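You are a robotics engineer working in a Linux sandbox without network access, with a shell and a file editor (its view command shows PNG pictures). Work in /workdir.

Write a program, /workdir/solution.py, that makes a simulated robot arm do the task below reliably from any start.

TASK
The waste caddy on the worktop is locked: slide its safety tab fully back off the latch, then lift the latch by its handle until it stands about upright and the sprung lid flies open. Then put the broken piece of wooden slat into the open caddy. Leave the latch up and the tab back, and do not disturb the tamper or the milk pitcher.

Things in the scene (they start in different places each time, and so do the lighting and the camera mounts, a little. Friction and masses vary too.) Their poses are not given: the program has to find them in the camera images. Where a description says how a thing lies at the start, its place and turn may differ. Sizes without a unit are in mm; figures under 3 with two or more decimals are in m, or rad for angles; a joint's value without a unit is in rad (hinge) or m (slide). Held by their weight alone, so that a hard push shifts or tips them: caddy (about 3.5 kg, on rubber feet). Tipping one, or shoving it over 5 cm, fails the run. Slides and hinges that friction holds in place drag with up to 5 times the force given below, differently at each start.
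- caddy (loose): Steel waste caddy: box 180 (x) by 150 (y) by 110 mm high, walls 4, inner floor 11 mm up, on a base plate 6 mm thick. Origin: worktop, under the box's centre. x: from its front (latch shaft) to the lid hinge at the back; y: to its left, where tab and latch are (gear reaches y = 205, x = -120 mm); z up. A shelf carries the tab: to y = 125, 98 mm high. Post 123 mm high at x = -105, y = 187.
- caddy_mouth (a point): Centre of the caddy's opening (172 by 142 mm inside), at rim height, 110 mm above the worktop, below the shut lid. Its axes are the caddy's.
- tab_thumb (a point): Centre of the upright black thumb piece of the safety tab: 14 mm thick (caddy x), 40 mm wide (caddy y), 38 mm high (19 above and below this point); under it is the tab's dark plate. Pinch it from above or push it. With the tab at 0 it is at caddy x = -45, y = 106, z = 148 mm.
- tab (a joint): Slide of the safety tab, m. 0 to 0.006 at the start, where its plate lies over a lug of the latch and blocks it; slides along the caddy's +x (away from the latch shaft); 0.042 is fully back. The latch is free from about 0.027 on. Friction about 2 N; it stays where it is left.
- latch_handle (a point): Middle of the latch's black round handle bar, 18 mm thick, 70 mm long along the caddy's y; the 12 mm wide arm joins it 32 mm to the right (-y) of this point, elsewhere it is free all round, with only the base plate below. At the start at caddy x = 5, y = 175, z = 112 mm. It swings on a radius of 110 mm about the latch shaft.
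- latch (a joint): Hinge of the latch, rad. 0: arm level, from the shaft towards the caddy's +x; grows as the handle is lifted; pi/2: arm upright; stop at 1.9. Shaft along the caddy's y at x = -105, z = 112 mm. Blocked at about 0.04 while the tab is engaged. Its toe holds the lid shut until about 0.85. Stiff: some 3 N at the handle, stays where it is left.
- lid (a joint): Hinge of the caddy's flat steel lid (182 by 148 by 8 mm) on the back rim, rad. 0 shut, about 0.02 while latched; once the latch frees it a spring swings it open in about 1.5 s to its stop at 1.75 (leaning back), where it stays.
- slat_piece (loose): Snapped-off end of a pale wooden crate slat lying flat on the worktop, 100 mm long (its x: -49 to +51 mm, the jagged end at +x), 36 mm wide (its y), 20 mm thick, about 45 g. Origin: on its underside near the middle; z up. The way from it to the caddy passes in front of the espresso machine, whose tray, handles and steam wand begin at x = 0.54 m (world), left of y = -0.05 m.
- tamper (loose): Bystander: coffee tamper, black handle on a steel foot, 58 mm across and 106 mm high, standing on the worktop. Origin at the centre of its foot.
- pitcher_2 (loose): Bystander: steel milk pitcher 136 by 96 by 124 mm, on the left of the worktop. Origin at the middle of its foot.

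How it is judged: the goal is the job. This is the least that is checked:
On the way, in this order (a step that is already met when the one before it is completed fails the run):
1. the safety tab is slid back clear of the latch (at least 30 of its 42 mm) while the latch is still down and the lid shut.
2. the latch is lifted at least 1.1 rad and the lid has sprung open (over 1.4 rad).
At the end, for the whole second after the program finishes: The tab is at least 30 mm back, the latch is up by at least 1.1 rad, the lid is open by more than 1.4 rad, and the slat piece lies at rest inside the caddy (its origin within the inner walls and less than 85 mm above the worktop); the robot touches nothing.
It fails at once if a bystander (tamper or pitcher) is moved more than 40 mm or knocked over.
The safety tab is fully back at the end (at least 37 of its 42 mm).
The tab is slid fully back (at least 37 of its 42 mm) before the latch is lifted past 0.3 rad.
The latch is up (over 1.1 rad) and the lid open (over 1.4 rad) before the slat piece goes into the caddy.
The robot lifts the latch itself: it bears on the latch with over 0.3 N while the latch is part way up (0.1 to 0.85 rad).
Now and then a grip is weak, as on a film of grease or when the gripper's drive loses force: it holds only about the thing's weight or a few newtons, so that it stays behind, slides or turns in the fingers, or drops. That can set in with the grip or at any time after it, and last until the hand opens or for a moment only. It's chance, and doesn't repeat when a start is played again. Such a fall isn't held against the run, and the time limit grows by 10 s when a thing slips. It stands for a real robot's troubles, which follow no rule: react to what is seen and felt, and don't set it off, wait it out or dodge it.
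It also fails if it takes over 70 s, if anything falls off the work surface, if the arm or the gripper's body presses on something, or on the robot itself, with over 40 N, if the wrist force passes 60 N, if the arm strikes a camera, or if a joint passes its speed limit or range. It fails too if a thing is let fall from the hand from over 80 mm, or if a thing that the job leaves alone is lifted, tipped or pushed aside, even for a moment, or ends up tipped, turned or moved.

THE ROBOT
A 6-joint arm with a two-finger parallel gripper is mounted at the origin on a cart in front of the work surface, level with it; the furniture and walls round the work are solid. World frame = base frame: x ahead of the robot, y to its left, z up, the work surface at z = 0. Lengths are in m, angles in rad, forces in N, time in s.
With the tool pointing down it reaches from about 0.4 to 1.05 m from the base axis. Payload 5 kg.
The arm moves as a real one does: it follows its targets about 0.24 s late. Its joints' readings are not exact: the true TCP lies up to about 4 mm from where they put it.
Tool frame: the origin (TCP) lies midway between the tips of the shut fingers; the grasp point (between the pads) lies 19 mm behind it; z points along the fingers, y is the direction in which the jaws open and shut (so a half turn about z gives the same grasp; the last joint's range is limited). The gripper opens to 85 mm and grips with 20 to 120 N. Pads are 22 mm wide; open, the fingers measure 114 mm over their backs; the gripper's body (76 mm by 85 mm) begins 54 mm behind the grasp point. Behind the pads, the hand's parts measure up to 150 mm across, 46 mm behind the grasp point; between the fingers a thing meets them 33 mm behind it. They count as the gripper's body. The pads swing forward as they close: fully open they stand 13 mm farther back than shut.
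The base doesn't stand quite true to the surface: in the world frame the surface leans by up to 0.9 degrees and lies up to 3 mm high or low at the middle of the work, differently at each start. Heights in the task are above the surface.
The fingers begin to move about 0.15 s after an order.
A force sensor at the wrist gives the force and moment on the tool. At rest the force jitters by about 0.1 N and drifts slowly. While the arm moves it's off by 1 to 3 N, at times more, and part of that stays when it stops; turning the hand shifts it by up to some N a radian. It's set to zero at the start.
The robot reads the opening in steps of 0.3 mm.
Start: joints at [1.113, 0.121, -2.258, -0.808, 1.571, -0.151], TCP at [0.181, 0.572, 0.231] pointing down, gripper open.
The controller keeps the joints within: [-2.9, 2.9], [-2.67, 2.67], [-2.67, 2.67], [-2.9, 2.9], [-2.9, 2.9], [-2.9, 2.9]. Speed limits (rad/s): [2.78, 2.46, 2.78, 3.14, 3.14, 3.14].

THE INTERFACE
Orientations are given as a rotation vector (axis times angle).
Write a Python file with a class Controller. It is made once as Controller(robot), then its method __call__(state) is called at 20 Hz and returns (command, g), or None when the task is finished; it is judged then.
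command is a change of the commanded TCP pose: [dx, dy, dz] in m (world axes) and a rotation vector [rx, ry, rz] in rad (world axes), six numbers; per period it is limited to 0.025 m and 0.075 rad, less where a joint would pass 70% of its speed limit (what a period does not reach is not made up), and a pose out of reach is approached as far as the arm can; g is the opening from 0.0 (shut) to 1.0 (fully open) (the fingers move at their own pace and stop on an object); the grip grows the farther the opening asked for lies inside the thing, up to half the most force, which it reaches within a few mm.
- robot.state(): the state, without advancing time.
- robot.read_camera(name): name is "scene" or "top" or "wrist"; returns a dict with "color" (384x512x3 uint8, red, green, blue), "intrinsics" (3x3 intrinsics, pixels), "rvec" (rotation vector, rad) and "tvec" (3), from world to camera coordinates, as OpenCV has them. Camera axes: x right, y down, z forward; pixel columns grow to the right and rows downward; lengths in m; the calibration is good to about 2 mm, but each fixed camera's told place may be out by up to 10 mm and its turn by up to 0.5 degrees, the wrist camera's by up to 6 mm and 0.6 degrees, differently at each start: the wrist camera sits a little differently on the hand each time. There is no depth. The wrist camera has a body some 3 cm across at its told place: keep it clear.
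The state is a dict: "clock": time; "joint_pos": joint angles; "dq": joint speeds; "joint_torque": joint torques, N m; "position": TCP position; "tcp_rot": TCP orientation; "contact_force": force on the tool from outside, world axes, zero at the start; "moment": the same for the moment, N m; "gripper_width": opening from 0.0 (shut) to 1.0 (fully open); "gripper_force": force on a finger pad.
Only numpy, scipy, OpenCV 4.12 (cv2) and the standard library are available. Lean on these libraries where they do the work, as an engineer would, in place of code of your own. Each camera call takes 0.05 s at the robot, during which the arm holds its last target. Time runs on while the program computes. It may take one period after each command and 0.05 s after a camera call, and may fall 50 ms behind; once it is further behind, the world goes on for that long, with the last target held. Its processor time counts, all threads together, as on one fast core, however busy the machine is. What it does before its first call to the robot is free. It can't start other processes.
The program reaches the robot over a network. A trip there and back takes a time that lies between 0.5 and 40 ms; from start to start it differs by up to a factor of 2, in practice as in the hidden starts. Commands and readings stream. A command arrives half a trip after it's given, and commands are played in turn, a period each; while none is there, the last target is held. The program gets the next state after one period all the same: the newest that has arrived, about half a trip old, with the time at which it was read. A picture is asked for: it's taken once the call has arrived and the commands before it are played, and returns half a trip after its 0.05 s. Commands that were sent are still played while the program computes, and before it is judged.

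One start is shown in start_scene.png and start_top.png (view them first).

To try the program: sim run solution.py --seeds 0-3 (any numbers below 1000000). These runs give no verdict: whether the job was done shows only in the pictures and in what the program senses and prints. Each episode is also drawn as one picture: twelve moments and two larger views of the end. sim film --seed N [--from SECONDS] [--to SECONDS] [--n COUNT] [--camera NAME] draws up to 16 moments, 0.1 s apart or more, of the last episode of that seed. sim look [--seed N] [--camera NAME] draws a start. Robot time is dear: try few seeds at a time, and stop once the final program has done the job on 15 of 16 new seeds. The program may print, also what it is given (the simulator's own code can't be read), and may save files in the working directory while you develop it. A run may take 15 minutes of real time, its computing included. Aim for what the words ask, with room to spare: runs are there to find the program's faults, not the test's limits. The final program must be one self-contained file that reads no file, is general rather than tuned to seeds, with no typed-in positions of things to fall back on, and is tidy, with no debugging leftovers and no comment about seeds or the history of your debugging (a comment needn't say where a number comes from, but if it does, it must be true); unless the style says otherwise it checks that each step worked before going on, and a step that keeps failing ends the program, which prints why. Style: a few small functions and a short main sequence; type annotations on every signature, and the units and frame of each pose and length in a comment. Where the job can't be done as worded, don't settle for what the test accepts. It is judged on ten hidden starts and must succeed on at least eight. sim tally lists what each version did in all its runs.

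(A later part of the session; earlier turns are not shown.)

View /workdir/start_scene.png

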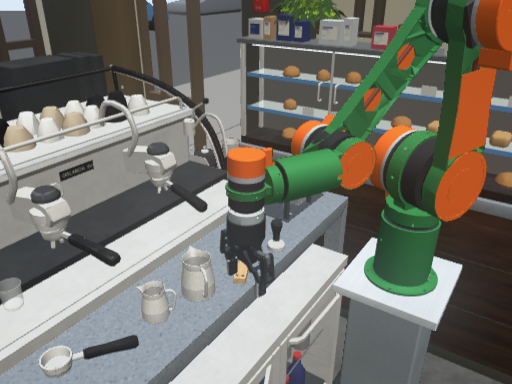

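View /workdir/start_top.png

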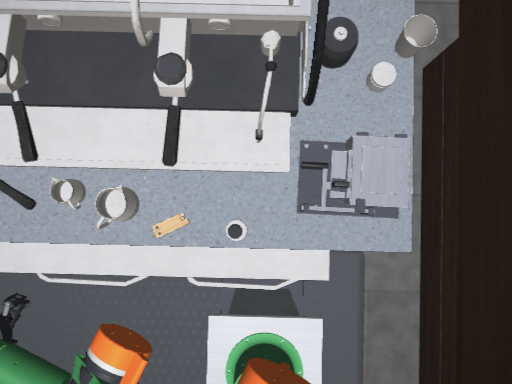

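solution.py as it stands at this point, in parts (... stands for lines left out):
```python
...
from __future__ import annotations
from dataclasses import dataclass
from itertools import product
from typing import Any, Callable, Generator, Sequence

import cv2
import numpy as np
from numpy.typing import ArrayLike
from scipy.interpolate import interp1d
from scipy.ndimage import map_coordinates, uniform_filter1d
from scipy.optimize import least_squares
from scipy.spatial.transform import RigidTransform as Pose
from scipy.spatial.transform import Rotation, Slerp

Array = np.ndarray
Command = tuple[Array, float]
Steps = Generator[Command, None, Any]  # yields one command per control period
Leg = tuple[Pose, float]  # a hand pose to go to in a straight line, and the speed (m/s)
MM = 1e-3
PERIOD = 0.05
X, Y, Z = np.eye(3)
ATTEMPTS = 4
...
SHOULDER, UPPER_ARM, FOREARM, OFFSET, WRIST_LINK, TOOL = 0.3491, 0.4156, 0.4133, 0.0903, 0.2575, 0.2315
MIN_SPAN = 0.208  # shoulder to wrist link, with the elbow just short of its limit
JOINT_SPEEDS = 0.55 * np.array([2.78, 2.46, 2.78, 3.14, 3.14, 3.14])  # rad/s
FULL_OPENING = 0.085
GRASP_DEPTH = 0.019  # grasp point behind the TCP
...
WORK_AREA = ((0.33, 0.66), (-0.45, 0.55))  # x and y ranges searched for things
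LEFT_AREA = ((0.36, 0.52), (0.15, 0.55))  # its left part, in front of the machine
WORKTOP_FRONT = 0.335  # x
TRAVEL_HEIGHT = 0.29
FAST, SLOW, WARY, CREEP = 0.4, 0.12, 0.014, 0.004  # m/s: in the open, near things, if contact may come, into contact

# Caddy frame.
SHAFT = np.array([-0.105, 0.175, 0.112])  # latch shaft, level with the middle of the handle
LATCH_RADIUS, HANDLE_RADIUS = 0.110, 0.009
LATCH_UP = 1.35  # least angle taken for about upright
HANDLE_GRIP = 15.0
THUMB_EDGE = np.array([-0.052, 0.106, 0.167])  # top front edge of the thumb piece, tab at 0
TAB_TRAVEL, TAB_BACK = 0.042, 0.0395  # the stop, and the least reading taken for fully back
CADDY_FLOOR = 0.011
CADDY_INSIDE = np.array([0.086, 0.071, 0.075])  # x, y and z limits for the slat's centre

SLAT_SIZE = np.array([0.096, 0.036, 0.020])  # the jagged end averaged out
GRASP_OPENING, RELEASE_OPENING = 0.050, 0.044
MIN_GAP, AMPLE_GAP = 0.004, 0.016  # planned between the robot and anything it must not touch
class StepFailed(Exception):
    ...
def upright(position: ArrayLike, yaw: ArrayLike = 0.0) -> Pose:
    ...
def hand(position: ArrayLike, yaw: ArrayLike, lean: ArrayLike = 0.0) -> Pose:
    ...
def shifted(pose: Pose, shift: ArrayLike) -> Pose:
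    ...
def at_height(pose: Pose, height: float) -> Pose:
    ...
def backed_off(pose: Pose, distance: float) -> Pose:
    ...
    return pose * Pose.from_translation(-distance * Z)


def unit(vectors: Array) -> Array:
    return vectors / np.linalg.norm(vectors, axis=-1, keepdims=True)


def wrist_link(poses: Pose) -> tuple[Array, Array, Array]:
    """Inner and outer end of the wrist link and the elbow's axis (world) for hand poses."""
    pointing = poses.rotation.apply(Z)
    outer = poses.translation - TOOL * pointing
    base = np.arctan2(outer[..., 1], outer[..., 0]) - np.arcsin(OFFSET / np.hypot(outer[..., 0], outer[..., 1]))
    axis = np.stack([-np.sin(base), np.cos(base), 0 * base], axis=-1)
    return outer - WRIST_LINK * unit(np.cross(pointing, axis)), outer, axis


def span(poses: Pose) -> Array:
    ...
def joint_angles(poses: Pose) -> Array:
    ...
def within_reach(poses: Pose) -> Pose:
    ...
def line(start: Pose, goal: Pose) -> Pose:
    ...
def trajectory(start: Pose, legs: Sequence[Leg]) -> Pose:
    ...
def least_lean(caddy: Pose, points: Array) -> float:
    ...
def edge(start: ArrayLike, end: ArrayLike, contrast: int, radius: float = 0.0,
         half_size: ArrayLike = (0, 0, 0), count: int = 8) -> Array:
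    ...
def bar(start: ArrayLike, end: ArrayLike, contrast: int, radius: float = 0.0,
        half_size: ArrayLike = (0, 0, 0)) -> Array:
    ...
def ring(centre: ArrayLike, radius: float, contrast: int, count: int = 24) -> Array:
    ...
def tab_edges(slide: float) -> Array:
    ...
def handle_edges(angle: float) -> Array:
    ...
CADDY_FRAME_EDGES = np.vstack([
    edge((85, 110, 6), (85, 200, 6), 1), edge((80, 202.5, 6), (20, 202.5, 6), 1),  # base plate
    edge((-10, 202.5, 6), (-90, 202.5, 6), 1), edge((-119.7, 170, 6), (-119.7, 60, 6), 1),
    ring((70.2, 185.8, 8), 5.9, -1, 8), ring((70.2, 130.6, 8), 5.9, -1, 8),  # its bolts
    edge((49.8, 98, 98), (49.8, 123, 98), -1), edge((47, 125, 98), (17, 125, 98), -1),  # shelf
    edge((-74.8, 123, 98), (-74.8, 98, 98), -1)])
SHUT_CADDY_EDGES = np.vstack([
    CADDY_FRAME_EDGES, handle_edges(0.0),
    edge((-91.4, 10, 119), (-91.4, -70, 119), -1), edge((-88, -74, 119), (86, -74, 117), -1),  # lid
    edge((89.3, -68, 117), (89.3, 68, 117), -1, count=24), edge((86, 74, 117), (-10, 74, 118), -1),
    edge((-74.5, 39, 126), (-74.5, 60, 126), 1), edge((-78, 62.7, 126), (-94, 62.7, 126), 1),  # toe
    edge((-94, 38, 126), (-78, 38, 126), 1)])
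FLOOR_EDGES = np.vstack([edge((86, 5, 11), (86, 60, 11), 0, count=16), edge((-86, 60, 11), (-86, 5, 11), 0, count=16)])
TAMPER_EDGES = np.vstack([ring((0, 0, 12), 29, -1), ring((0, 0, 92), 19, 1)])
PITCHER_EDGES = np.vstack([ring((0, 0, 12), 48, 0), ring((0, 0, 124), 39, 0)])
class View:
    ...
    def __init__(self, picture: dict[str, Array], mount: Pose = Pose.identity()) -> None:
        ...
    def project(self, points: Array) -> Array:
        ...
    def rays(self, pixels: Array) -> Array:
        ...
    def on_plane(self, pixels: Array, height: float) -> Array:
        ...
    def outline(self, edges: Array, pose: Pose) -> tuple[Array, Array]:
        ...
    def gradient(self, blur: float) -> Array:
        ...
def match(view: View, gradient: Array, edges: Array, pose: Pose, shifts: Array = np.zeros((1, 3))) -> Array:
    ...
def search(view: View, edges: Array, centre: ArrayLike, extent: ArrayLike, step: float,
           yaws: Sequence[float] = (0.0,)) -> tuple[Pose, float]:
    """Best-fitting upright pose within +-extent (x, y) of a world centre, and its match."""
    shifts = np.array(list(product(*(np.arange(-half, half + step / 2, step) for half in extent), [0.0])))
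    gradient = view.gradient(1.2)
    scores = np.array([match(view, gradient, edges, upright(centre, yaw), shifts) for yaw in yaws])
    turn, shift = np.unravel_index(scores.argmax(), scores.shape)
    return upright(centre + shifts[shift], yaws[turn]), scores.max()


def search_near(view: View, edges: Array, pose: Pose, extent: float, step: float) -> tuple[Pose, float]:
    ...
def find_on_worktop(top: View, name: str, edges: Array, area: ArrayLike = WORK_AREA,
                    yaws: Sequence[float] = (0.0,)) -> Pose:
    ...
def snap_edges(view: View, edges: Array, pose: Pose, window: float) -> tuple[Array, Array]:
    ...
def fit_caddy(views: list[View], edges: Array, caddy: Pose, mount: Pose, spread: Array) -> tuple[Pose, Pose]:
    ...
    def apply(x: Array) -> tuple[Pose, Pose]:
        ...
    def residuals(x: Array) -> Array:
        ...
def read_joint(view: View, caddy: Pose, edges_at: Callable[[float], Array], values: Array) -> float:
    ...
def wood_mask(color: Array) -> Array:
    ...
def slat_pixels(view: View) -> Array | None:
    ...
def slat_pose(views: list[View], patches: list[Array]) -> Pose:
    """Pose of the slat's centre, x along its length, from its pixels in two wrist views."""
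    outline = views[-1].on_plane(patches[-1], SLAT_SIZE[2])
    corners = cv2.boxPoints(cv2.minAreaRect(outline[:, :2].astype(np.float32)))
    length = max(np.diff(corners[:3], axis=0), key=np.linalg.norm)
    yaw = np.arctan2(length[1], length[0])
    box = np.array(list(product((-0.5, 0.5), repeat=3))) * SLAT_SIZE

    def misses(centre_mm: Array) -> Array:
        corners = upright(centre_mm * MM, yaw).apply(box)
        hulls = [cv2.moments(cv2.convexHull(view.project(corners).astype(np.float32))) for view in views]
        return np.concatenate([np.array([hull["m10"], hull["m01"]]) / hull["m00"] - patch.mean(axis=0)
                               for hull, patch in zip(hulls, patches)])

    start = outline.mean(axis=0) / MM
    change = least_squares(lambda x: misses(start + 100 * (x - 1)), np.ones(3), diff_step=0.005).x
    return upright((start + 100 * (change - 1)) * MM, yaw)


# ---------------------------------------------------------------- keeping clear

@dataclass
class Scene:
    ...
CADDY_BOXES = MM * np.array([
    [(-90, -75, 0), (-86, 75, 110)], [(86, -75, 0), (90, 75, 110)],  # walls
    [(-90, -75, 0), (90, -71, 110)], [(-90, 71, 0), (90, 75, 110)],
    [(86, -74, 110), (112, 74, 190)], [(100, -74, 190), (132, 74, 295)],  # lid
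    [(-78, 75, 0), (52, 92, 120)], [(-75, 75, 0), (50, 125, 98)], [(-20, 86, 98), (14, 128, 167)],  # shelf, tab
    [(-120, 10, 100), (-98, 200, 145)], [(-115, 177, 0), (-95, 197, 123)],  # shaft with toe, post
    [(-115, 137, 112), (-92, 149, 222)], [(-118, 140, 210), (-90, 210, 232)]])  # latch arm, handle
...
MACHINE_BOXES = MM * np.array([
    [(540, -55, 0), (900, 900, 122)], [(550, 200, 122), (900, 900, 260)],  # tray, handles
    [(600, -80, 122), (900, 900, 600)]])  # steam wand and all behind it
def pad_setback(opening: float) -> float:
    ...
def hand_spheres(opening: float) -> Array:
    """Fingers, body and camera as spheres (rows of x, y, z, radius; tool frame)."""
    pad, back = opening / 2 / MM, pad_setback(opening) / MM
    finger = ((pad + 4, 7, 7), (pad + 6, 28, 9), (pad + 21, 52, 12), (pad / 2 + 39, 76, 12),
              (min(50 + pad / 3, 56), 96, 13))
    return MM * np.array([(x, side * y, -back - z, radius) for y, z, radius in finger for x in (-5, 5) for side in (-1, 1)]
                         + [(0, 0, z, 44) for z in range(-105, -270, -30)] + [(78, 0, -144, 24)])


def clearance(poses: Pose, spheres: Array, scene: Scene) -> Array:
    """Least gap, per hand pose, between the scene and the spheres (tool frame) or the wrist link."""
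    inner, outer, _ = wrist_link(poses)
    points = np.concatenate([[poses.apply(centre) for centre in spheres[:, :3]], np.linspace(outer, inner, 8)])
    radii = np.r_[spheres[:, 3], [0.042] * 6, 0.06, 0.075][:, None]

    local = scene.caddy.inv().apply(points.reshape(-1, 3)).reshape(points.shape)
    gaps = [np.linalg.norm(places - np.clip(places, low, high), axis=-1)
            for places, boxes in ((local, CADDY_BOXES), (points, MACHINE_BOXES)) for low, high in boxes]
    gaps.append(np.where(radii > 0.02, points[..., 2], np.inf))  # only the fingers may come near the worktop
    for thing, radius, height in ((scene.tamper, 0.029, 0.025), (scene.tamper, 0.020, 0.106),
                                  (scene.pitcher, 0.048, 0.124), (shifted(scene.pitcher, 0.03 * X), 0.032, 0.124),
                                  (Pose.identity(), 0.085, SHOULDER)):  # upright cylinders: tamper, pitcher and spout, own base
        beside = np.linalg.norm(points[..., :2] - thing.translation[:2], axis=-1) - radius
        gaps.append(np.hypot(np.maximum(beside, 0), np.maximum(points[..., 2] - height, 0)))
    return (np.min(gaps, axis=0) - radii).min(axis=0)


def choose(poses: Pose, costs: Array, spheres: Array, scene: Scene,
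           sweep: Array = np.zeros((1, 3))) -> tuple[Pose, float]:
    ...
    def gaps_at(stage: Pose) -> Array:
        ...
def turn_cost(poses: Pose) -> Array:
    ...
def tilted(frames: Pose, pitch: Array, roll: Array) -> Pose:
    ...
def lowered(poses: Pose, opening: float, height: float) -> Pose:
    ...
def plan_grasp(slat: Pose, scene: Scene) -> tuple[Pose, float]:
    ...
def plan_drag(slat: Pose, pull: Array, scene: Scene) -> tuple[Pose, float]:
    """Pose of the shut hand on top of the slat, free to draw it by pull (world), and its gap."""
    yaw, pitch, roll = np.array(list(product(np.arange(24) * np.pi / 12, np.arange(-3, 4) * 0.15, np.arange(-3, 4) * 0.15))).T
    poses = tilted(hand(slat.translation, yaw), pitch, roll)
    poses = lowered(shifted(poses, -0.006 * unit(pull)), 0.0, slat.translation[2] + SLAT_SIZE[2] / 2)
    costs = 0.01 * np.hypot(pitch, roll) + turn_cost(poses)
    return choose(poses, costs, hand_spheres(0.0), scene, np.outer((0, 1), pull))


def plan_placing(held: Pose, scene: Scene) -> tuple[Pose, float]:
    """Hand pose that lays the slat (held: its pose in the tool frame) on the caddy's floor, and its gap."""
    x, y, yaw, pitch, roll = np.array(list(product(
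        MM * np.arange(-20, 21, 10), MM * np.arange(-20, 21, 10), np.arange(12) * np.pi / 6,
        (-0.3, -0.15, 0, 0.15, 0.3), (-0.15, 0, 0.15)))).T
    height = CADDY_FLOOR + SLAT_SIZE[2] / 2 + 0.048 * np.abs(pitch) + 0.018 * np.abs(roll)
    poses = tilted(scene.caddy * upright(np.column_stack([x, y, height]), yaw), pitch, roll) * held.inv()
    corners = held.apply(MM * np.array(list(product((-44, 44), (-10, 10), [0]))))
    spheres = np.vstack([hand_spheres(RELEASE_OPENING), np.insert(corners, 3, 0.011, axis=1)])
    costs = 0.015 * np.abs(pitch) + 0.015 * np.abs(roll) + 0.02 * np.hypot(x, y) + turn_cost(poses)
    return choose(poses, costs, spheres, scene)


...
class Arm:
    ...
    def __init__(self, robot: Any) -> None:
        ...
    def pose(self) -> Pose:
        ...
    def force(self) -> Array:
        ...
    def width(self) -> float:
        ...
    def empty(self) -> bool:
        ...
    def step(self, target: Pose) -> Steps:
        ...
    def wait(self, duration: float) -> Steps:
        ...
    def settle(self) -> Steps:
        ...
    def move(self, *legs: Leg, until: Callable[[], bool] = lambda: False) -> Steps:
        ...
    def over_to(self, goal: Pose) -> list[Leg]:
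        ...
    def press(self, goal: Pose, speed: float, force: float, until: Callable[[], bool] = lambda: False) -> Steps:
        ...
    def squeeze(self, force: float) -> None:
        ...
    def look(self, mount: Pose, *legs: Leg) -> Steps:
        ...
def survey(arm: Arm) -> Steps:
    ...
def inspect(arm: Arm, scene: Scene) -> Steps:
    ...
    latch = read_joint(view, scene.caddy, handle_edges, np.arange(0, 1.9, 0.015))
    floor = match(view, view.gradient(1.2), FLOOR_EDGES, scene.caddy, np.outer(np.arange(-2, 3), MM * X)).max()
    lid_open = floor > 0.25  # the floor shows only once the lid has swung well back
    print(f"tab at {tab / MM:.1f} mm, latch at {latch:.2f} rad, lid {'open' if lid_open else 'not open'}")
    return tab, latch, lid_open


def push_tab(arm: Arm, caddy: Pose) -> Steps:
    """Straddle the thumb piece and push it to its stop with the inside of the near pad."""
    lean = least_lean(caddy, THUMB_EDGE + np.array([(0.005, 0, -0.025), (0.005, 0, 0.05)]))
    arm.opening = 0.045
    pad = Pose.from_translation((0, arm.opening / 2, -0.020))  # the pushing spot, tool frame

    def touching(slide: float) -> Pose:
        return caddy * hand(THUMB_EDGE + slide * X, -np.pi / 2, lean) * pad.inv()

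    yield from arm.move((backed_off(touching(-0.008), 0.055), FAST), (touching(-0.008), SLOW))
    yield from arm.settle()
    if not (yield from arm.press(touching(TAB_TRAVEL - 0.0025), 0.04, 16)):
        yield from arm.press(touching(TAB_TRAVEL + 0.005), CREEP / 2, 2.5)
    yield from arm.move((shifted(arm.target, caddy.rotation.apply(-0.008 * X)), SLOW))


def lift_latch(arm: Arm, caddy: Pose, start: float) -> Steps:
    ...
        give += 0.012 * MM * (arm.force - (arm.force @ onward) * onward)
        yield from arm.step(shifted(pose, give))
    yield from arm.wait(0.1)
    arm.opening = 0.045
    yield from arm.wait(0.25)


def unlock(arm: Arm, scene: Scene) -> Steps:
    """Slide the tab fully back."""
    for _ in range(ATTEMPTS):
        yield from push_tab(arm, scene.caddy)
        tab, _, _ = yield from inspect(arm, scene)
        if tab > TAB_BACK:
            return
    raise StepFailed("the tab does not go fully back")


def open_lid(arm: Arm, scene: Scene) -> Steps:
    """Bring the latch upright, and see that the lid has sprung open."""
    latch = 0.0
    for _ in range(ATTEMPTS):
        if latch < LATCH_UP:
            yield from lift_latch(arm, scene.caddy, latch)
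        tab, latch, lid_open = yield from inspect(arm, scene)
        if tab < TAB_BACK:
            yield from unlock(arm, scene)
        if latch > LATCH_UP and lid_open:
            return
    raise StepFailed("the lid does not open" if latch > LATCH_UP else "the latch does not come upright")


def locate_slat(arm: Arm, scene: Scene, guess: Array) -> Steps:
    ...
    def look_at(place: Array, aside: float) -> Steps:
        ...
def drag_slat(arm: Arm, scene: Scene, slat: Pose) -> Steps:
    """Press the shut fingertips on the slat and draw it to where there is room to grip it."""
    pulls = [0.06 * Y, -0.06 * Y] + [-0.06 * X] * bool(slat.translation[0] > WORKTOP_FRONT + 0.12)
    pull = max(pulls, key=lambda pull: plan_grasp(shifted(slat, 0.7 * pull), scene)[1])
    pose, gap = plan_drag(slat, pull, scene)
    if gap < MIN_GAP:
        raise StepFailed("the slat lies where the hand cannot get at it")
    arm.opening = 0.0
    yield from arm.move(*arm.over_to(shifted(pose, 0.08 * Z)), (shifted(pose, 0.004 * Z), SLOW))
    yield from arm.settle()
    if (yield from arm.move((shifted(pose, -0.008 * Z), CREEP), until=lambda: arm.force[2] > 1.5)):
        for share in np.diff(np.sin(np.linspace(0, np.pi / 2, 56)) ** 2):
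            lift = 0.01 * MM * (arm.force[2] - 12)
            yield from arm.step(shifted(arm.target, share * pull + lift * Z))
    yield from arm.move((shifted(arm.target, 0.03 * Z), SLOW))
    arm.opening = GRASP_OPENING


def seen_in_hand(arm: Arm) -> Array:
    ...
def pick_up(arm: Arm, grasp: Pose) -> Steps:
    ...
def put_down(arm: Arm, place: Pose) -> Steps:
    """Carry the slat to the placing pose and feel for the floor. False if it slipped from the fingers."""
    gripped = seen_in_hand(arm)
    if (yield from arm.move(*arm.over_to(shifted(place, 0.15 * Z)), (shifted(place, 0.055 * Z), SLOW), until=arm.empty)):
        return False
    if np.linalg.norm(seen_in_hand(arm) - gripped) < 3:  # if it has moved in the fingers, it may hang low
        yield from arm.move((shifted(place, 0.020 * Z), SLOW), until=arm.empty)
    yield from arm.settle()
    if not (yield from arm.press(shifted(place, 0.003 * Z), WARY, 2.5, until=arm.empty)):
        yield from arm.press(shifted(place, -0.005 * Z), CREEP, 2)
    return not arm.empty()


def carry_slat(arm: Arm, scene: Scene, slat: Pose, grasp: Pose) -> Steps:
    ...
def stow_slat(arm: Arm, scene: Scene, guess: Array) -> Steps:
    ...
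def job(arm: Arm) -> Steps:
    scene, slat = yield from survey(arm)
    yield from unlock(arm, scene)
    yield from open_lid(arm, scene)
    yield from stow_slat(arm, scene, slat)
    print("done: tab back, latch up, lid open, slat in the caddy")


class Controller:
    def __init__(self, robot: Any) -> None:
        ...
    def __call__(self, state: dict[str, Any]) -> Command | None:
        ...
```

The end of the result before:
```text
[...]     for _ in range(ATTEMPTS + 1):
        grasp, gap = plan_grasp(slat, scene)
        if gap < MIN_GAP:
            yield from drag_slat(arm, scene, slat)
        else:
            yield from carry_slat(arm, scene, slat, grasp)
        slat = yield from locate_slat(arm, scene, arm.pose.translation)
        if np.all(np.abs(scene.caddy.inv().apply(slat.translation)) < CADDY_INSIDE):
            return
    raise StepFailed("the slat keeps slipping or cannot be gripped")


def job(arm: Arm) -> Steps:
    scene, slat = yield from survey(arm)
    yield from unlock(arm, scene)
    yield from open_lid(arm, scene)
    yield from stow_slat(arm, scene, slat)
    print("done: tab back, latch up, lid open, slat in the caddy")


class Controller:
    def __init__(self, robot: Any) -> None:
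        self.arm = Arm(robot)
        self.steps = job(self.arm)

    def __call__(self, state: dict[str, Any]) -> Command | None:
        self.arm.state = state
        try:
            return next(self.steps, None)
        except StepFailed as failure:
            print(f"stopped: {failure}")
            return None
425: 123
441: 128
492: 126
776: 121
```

```bash
cd /workdir; python3 - <<'E'
s=open('solution.py').read()
def rep(a,b):
    global s
    assert a in s,a
    s=s.replace(a,b)
rep('''def push_tab(arm: Arm, caddy: Pose) -> Steps:
    """Straddle the thumb piece and push it to its stop with the inside of the near pad."""''','''def push_tab(arm: Arm, caddy: Pose, start: float) -> Steps:
    """Straddle the thumb piece and push it from slide start to its stop with the inside of the near pad."""''')
rep("    yield from arm.move((backed_off(touching(-0.008), 0.055), FAST), (touching(-0.008), SLOW))","    ready = touching(start - 0.008)\n    yield from arm.move((backed_off(ready, 0.055), FAST), (ready, SLOW))")
rep('''def unlock(arm: Arm, scene: Scene) -> Steps:
    """Slide the tab fully back."""
    for _ in range(ATTEMPTS):
        yield from push_tab(arm, scene.caddy)''','''def unlock(arm: Arm, scene: Scene, tab: float = 0.0) -> Steps:
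    """Slide the tab from where it stands (m) fully back."""
    for _ in range(ATTEMPTS):
        yield from push_tab(arm, scene.caddy, tab)''')
rep("            yield from unlock(arm, scene)\n        if latch","            yield from unlock(arm, scene, tab)\n        if latch")
rep('print("done: tab back, latch up, lid open, slat in the caddy")','print("done: the slat lies in the open caddy")')
rep('''    if (yield from arm.move(*arm.over_to(shifted(place, 0.15 * Z)), (shifted(place, 0.055 * Z), SLOW), until=arm.empty)):''','''    legs = [*arm.over_to(shifted(place, 0.15 * Z)), (shifted(place, 0.055 * Z), SLOW)]
    if (yield from arm.move(*legs, until=arm.empty)):''')
rep("    pulls = [0.06 * Y, -0.06 * Y] + [-0.06 * X] * bool(slat.translation[0] > WORKTOP_FRONT + 0.12)\n","    pulls = [0.06 * Y, -0.06 * Y]  # world\n    if slat.translation[0] > WORKTOP_FRONT + 0.12:\n        pulls.append(-0.06 * X)\n")
rep('''    return MM * np.array([(x, side * y, -back - z, radius) for y, z, radius in finger for x in (-5, 5) for side in (-1, 1)]
                         + [(0, 0, z, 44) for z in range(-105, -270, -30)] + [(78, 0, -144, 24)])''','''    fingers = [(x, side * y, -back - z, radius) for (y, z, radius), x, side in product(finger, (-5, 5), (-1, 1))]
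    body = [(0, 0, z, 44) for z in range(-105, -270, -30)]
    return MM * np.array([*fingers, *body, (78, 0, -144, 24)])''')
rep('''    for thing, radius, height in ((scene.tamper, 0.029, 0.025), (scene.tamper, 0.020, 0.106),
                                  (scene.pitcher, 0.048, 0.124), (shifted(scene.pitcher, 0.03 * X), 0.032, 0.124),
                                  (Pose.identity(), 0.085, SHOULDER)):  # upright cylinders: tamper, pitcher and spout, own base
''','''    cylinders = ((scene.tamper, 0.029, 0.025), (scene.tamper, 0.020, 0.106),  # foot, handle
                 (scene.pitcher, 0.048, 0.124), (shifted(scene.pitcher, 0.03 * X), 0.032, 0.124),  # body, spout
                 (Pose.identity(), 0.085, SHOULDER))  # the robot's base
    for thing, radius, height in cylinders:
''')
rep("    yaw, pitch, roll = np.array(list(product(np.arange(24) * np.pi / 12, np.arange(-3, 4) * 0.15, np.arange(-3, 4) * 0.15))).T","    yaw, pitch, roll = grid(np.arange(24) * np.pi / 12, np.arange(-3, 4) * 0.15, np.arange(-3, 4) * 0.15).T")
rep('''np.array(list(product(
        (0, np.pi), MM * np.arange(-24, 25, 12), np.arange(-3, 4) * 0.15, (-0.15, 0, 0.15)))).T''','''grid((0, np.pi), MM * np.arange(-24, 25, 12), np.arange(-3, 4) * 0.15, (-0.15, 0, 0.15)).T''')
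rep('''np.array(list(product(
        MM * np.arange(-20, 21, 10), MM * np.arange(-20, 21, 10), np.arange(12) * np.pi / 6,
        (-0.3, -0.15, 0, 0.15, 0.3), (-0.15, 0, 0.15)))).T''','''grid(MM * np.arange(-20, 21, 10), MM * np.arange(-20, 21, 10),
                                  np.arange(12) * np.pi / 6, np.arange(-2, 3) * 0.15, (-0.15, 0, 0.15)).T''')
rep("np.array(list(product((-44, 44), (-10, 10), [0])))","grid((-44, 44), (-10, 10), [0])")
rep("np.array(list(product((-0.5, 0.5), repeat=3))) * SLAT_SIZE","grid(*np.outer(SLAT_SIZE, (-0.5, 0.5)))")
rep("np.array(list(product(*(np.arange(-half, half + step / 2, step) for half in extent), [0.0])))","grid(*(np.arange(-half, half + step / 2, step) for half in extent), [0.0])")
rep("def wrist_link(",'''def grid(*values: ArrayLike) -> Array:
    """Every combination of the values, one to a row."""
    return np.array(list(product(*values)))


def wrist_link(''')
rep('''    def misses(centre_mm: Array) -> Array:
        corners = upright(centre_mm * MM, yaw).apply(box)''','''    def misses(centre: Array) -> Array:
        corners = upright(centre, yaw).apply(box)''')
rep('''    start = outline.mean(axis=0) / MM
    change = least_squares(lambda x: misses(start + 100 * (x - 1)), np.ones(3), diff_step=0.005).x
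    return upright((start + 100 * (change - 1)) * MM, yaw)''','''    fit = least_squares(misses, outline.mean(axis=0), lambda centre: approx_fprime(centre, misses, 0.5 * MM))
    return upright(fit.x, yaw)''')
rep("import least_squares","import approx_fprime, least_squares")
rep("HANDLE_GRIP = 15.0\n","HANDLE_GRIP = 15.0  # N on each pad\n")
open('solution.py','w').write(s)
E
awk 'length>120{print FNR": "length}' solution.py; sed -n 296,530p solution.py
cat > mc.py <<'E'
import sys,numpy as np,pickle
from solution import *
np.set_printoptions(precision=3,suppress=True,linewidth=170)
rng=np.random.default_rng(int(sys.argv[1]));G=[];nd=0
for i in range(90):
    while 1:
        s=np.array([rng.uniform(.39,.52),rng.uniform(.05,.31),.01]);t=np.array([rng.uniform(.38,.47),rng.uniform(0,.14),0])
        if np.linalg.norm((s-t)[:2])>.088:break
    sc=Scene(upright((rng.uniform(.465,.57),rng.uniform(-.32,-.255),0),rng.uniform(-.2,.22)),upright(t),upright((.452,.41,0)),Pose.identity())
    sl=upright(s,rng.uniform(-1.57,1.57));g,gap=plan_grasp(sl,sc)
    if gap<MIN_GAP:
        nd+=1;pulls=[.06*Y,-.06*Y]+[-.06*X]*bool(s[0]>.455);pull=max(pulls,key=lambda p:plan_grasp(shifted(sl,.7*p),sc)[1]);dg=plan_drag(sl,pull,sc)[1]
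        sl=shifted(sl,pull);g,gap=plan_grasp(sl,sc)
        if min(dg,gap)<MIN_GAP:print('DRAG',s,t,sl.rotation.as_rotvec()[2],pull,dg,gap)
    p,pg=plan_placing(within_reach(g).inv()*sl,sc);G.append(pg)
    if pg<.005:print('PLACE',sc.caddy.translation,sc.caddy.rotation.as_rotvec()[2],(sl.inv()*within_reach(g)).rotation.as_euler('ZYX'),(sl.inv()*g).translation,pg)
print('drags',nd,np.percentile(G,[0,5,50]))
E
for i in 1 2 3 4; do OMP_NUM_THREADS=1 python3 mc.py $i > mc$i.txt & done; wait; cat mc?.txt
python3 -c "
import pickle
from solution import *
L=pickle.load(open('d/r_07ef6f.pkl','rb'));m=Pose.from_matrix(L['fits'][0][2])
for i in (6,10,14):
  V=[View(L['pics'][j][2],m) for j in (i,i+1)];print(slat_pose(V,[slat_pixels(v) for v in V]).translation)"
```

```text
def find_on_worktop(top: View, name: str, edges: Array, area: ArrayLike = WORK_AREA,
                    yaws: Sequence[float] = (0.0,)) -> Pose:
    """Pose of a thing anywhere in an area (world x and y ranges), from the top camera."""
    centre, extent = np.append(np.mean(area, axis=1), 0.0), np.ptp(area, axis=1) / 2
    pose, _ = search(top, edges[::1 + len(edges) // 100], centre, extent, 6 * MM, yaws)
    pose, score = search(top, edges, pose.translation, (8 * MM, 8 * MM), MM, [pose.rotation.as_rotvec()[2]])
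    if score < 0.2:
        raise StepFailed(f"the top camera does not show the {name}")
    return pose


def snap_edges(view: View, edges: Array, pose: Pose, window: float) -> tuple[Array, Array]:
    """Nearest clear edge pixels within window pixels of the model's, and normals (zero if none)."""
    points, normals = view.outline(edges, pose)
    offsets = np.arange(-window, window + 0.1, 0.2)
    probes = view.project(points)[:, None] + offsets[:, None] * normals[:, None]
    shade = map_coordinates(cv2.GaussianBlur(view.shade, (0, 0), 0.7), probes.T[::-1], cval=np.nan).T
    slope = np.nan_to_num(np.gradient(shade, offsets, axis=1) * edges[:, 10:])
    best = slope.argmax(axis=1)
    clear = (slope.max(axis=1) > 0.3) & (np.abs(offsets[best]) < window - 0.1)
    return probes[np.arange(len(edges)), best], normals * clear[:, None]


def fit_caddy(views: list[View], edges: Array, caddy: Pose, mount: Pose, spread: Array) -> tuple[Pose, Pose]:
    """Refine the caddy's pose and the wrist camera's mount on the edges in wrist views.

    spread holds the expected errors: the caddy's place and turn, then the mount's.
    """
    def apply(x: Array) -> tuple[Pose, Pose]:
        change = [Pose.from_components(part[:3], Rotation.from_rotvec(part[3:])) for part in (x * spread).reshape(2, 6)]
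        for view in views:
            view.camera = view.told * mount * change[1]
        return caddy * change[0], mount * change[1]

    def residuals(x: Array) -> Array:
        pose, _ = apply(x)
        misses = [np.vecdot(view.project(view.outline(edges, pose)[0]) - pixels, normals)
                  for view, (pixels, normals) in zip(views, snapped)]
        return np.concatenate([*(np.arcsinh(miss / softness) for miss in misses), 2 * x])

    x = np.zeros(12)
    poses = [search_near(view, edges, caddy, min(spread[0] * 1.5, 0.03), 2.5 * MM)[0] for view in views]
    for window, softness in ((7, 1.5), (4, 0.7), (2.5, 0.4)):  # pixels
        snapped = [snap_edges(view, edges, pose, window) for view, pose in zip(views, poses)]
        x = least_squares(residuals, x, method="lm", max_nfev=80, ftol=1e-3).x
        poses = [apply(x)[0]] * len(views)
    if min(match(view, view.gradient(1.0), edges, poses[0])[0] for view in views) < 0.35:
        raise StepFailed("the caddy's edges do not fit the wrist camera's pictures")
    return apply(x)


def read_joint(view: View, caddy: Pose, edges_at: Callable[[float], Array], values: Array) -> float:
    """The joint value, out of values, whose edges fit the picture best."""
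    gradient = view.gradient(1.2)
    return values[np.argmax([match(view, gradient, edges_at(value), caddy)[0] for value in values])]


def wood_mask(color: Array) -> Array:
    """Mask of the wood-coloured pixels in an RGB picture."""
    wood = cv2.inRange(cv2.cvtColor(color, cv2.COLOR_RGB2HSV), (9, 55, 60), (27, 200, 255))
    wood[cv2.subtract(color[..., 0], color[..., 2]) < 36] = 0  # steel under warm light
    return cv2.morphologyEx(wood, cv2.MORPH_OPEN, np.ones((3, 3), np.uint8))


def slat_pixels(view: View) -> Array | None:
    """Pixels (N x 2) of the pale, slat-sized, wood-coloured patch over the work area, if any."""
    wood = wood_mask(view.color)
    low, high = np.transpose(WORK_AREA)
    found = []
    for contour in cv2.findContours(wood, cv2.RETR_EXTERNAL, cv2.CHAIN_APPROX_NONE)[0]:
        outline = view.on_plane(contour[:, 0], 0.0)[:, :2].astype(np.float32)
        centre = outline.mean(axis=0)
        if 0.001 < cv2.contourArea(outline) < 0.012 and np.all((low < centre) & (centre < high)):
            patch = cv2.fillPoly(np.zeros_like(wood), [contour], 1)
            found.append((cv2.mean(view.color, patch)[0], cv2.findNonZero(patch)[:, 0].astype(float)))
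    brightness, pixels = max(found, key=lambda item: item[0], default=(0, None))
    return pixels if brightness > 115 else None


def slat_pose(views: list[View], patches: list[Array]) -> Pose:
    """Pose of the slat's centre, x along its length, from its pixels in two wrist views."""
    outline = views[-1].on_plane(patches[-1], SLAT_SIZE[2])
    corners = cv2.boxPoints(cv2.minAreaRect(outline[:, :2].astype(np.float32)))
    length = max(np.diff(corners[:3], axis=0), key=np.linalg.norm)
    yaw = np.arctan2(length[1], length[0])
    box = grid(*np.outer(SLAT_SIZE, (-0.5, 0.5)))

    def misses(centre: Array) -> Array:
        corners = upright(centre, yaw).apply(box)
        hulls = [cv2.moments(cv2.convexHull(view.project(corners).astype(np.float32))) for view in views]
        return np.concatenate([np.array([hull["m10"], hull["m01"]]) / hull["m00"] - patch.mean(axis=0)
                               for hull, patch in zip(hulls, patches)])

    fit = least_squares(misses, outline.mean(axis=0), lambda centre: approx_fprime(centre, misses, 0.5 * MM))
    return upright(fit.x, yaw)


# ---------------------------------------------------------------- keeping clear

@dataclass
class Scene:
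    """World poses of the things, and the wrist camera's true pose in its told frame."""
    caddy: Pose
    tamper: Pose
    pitcher: Pose
    mount: Pose


# The open caddy as boxes (low and high corner; mm, caddy frame).
CADDY_BOXES = MM * np.array([
    [(-90, -75, 0), (-86, 75, 110)], [(86, -75, 0), (90, 75, 110)],  # walls
    [(-90, -75, 0), (90, -71, 110)], [(-90, 71, 0), (90, 75, 110)],
    [(86, -74, 110), (112, 74, 190)], [(100, -74, 190), (132, 74, 295)],  # lid
    [(-78, 75, 0), (52, 92, 120)], [(-75, 75, 0), (50, 125, 98)], [(-20, 86, 98), (14, 128, 167)],  # shelf, tab
    [(-120, 10, 100), (-98, 200, 145)], [(-115, 177, 0), (-95, 197, 123)],  # shaft with toe, post
    [(-115, 137, 112), (-92, 149, 222)], [(-118, 140, 210), (-90, 210, 232)]])  # latch arm, handle

# The espresso machine, which is part of the furniture (mm, world frame).
MACHINE_BOXES = MM * np.array([
    [(540, -55, 0), (900, 900, 122)], [(550, 200, 122), (900, 900, 260)],  # tray, handles
    [(600, -80, 122), (900, 900, 600)]])  # steam wand and all behind it


def pad_setback(opening: float) -> float:
    """How far behind the TCP the fingertips stand at an opening."""
    return 0.013 * (opening / FULL_OPENING) ** 2.7


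def hand_spheres(opening: float) -> Array:
    """Fingers, body and camera as spheres (rows of x, y, z, radius; tool frame)."""
    pad, back = opening / 2 / MM, pad_setback(opening) / MM
    finger = ((pad + 4, 7, 7), (pad + 6, 28, 9), (pad + 21, 52, 12), (pad / 2 + 39, 76, 12),
              (min(50 + pad / 3, 56), 96, 13))
    fingers = [(x, side * y, -back - z, radius) for (y, z, radius), x, side in product(finger, (-5, 5), (-1, 1))]
    body = [(0, 0, z, 44) for z in range(-105, -270, -30)]
    return MM * np.array([*fingers, *body, (78, 0, -144, 24)])


def clearance(poses: Pose, spheres: Array, scene: Scene) -> Array:
    """Least gap, per hand pose, between the scene and the spheres (tool frame) or the wrist link."""
    inner, outer, _ = wrist_link(poses)
    points = np.concatenate([[poses.apply(centre) for centre in spheres[:, :3]], np.linspace(outer, inner, 8)])
    radii = np.r_[spheres[:, 3], [0.042] * 6, 0.06, 0.075][:, None]

    local = scene.caddy.inv().apply(points.reshape(-1, 3)).reshape(points.shape)
    gaps = [np.linalg.norm(places - np.clip(places, low, high), axis=-1)
            for places, boxes in ((local, CADDY_BOXES), (points, MACHINE_BOXES)) for low, high in boxes]
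    gaps.append(np.where(radii > 0.02, points[..., 2], np.inf))  # only the fingers may come near the worktop
    cylinders = ((scene.tamper, 0.029, 0.025), (scene.tamper, 0.020, 0.106),  # foot, handle
                 (scene.pitcher, 0.048, 0.124), (shifted(scene.pitcher, 0.03 * X), 0.032, 0.124),  # body, spout
                 (Pose.identity(), 0.085, SHOULDER))  # the robot's base
    for thing, radius, height in cylinders:
        beside = np.linalg.norm(points[..., :2] - thing.translation[:2], axis=-1) - radius
        gaps.append(np.hypot(np.maximum(beside, 0), np.maximum(points[..., 2] - height, 0)))
    return (np.min(gaps, axis=0) - radii).min(axis=0)


def choose(poses: Pose, costs: Array, spheres: Array, scene: Scene,
           sweep: Array = np.zeros((1, 3))) -> tuple[Pose, float]:
    """The hand pose with the best trade of cost and gap, and that gap.

    The gap holds for each world shift in sweep and all the way straight up from there.
    """
    def gaps_at(stage: Pose) -> Array:
        stage = within_reach(stage)
        return np.where(np.abs(joint_angles(stage)[:, 5]) < 2.82, clearance(stage, spheres, scene), -1.0)

    shortlist = np.argsort(costs - np.minimum(gaps_at(poses), AMPLE_GAP))[:200]
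    gaps = np.min([gaps_at(shifted(poses[shortlist], shift + rise * Z))
                   for shift in sweep for rise in (0.0, 0.015, 0.03, 0.05, 0.07, 0.09, 0.12, 0.16, 0.2, 0.27)], axis=0)
    best = np.argmax(np.minimum(gaps, AMPLE_GAP) - costs[shortlist])
    return poses[int(shortlist[best])], gaps[best]


def turn_cost(poses: Pose) -> Array:
    """Cost (as m of gap) of turning the last joint from where it stands with the camera to the right."""
    return 0.0015 * np.abs(joint_angles(poses)[:, 5] - 1.4)


def tilted(frames: Pose, pitch: Array, roll: Array) -> Pose:
    """Frames turned about their own y by pitch, then about their own x by roll."""
    return frames * Pose.from_rotation(Rotation.from_euler("YX", np.column_stack([pitch, roll])))


def lowered(poses: Pose, opening: float, height: float) -> Pose:
    """Hand poses moved up or down until the lowest fingertip corner is at a world height."""
    tips = product((-0.011, 0.011), (-opening / 2 - 0.007, opening / 2 + 0.007), [-pad_setback(opening)])
    return shifted(poses, np.outer(height - np.min([poses.apply(tip)[:, 2] for tip in tips], axis=0), Z))


def plan_grasp(slat: Pose, scene: Scene) -> tuple[Pose, float]:
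    """Hand pose with the jaws square across the slat, and its gap to the scene."""
    yaw, slide, pitch, roll = grid((0, np.pi), MM * np.arange(-24, 25, 12), np.arange(-3, 4) * 0.15, (-0.15, 0, 0.15)).T
    poses = tilted(slat * hand(np.outer(slide, X), yaw), pitch, roll)
    poses = lowered(poses, SLAT_SIZE[1], slat.translation[2] - SLAT_SIZE[2] / 2 + 4 * MM)
    costs = 0.2 * np.abs(slide) + 0.012 * np.abs(pitch) + 0.04 * np.abs(roll) + turn_cost(poses)
    return choose(poses, costs, hand_spheres(GRASP_OPENING), scene)


def plan_drag(slat: Pose, pull: Array, scene: Scene) -> tuple[Pose, float]:
    """Pose of the shut hand on top of the slat, free to draw it by pull (world), and its gap."""
    yaw, pitch, roll = grid(np.arange(24) * np.pi / 12, np.arange(-3, 4) * 0.15, np.arange(-3, 4) * 0.15).T
    poses = tilted(hand(slat.translation, yaw), pitch, roll)
    poses = lowered(shifted(poses, -0.006 * unit(pull)), 0.0, slat.translation[2] + SLAT_SIZE[2] / 2)
    costs = 0.01 * np.hypot(pitch, roll) + turn_cost(poses)
    return choose(poses, costs, hand_spheres(0.0), scene, np.outer((0, 1), pull))


def plan_placing(held: Pose, scene: Scene) -> tuple[Pose, float]:
    """Hand pose that lays the slat (held: its pose in the tool frame) on the caddy's floor, and its gap."""
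    x, y, yaw, pitch, roll = grid(MM * np.arange(-20, 21, 10), MM * np.arange(-20, 21, 10),
                                  np.arange(12) * np.pi / 6, np.arange(-2, 3) * 0.15, (-0.15, 0, 0.15)).T
    height = CADDY_FLOOR + SLAT_SIZE[2] / 2 + 0.048 * np.abs(pitch) + 0.018 * np.abs(roll)
    poses = tilted(scene.caddy * upright(np.column_stack([x, y, height]), yaw), pitch, roll) * held.inv()
    corners = held.apply(MM * grid((-44, 44), (-10, 10), [0]))
    spheres = np.vstack([hand_spheres(RELEASE_OPENING), np.insert(corners, 3, 0.011, axis=1)])
    costs = 0.015 * np.abs(pitch) + 0.015 * np.abs(roll) + 0.02 * np.hypot(x, y) + turn_cost(poses)
    return choose(poses, costs, spheres, scene)


# ---------------------------------------------------------------- moving

class Arm:
    """Keeps the commanded hand pose and opening, and turns motions into commands."""

    def __init__(self, robot: Any) -> None:
        self.robot = robot
        self.state = robot.state()
        self.target = self.pose
        self.opening = FULL_OPENING
        self.bias = np.zeros(3)

    @property
    def pose(self) -> Pose:
        return Pose.from_components(self.state["position"], Rotation.from_rotvec(self.state["tcp_rot"]))
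DRAG [0.514 0.072 0.01 ] [0.408 0.101 0.   ] 1.1569167764296533 [-0.06 -0.   -0.  ] 0.0011839347505629844 0.004019592851545797
DRAG [0.516 0.052 0.01 ] [0.419 0.04  0.   ] -1.4476369031595642 [-0.06 -0.   -0.  ] -0.006619827681864997 -0.006417287715682244
drags 10 [0.006 0.009 0.015]
DRAG [0.515 0.098 0.01 ] [0.402 0.099 0.   ] 1.117289813792352 [-0.06 -0.   -0.  ] -0.0070480629106546636 0.003287756159544228
DRAG [0.504 0.084 0.01 ] [0.396 0.099 0.   ] 1.4392159440168897 [-0.06 -0.   -0.  ] 0.00851866202829437 0.0013800787921761882
drags 9 [0.005 0.008 0.015]
DRAG [0.498 0.088 0.01 ] [0.399 0.1   0.   ] 1.2365356821138092 [-0.06 -0.   -0.  ] 0.009585433439459036 -0.007
DRAG [0.517 0.068 0.01 ] [0.416 0.122 0.   ] 1.143991812436856 [-0.06 -0.   -0.  ] 0.0017017428798096618 0.015475607453164345
drags 10 [0.007 0.008 0.015]
DRAG [0.496 0.062 0.01 ] [0.399 0.052 0.   ] 1.4648024263422013 [-0.06 -0.   -0.  ] 0.0026414263419477016 -0.0011823468995678004
drags 10 [0.006 0.008 0.014]
[0.39280106 0.212395   0.01318129]
[ 0.47488478 -0.08741236  0.01628642]
[ 0.51105971 -0.3214035   0.02446677]
```

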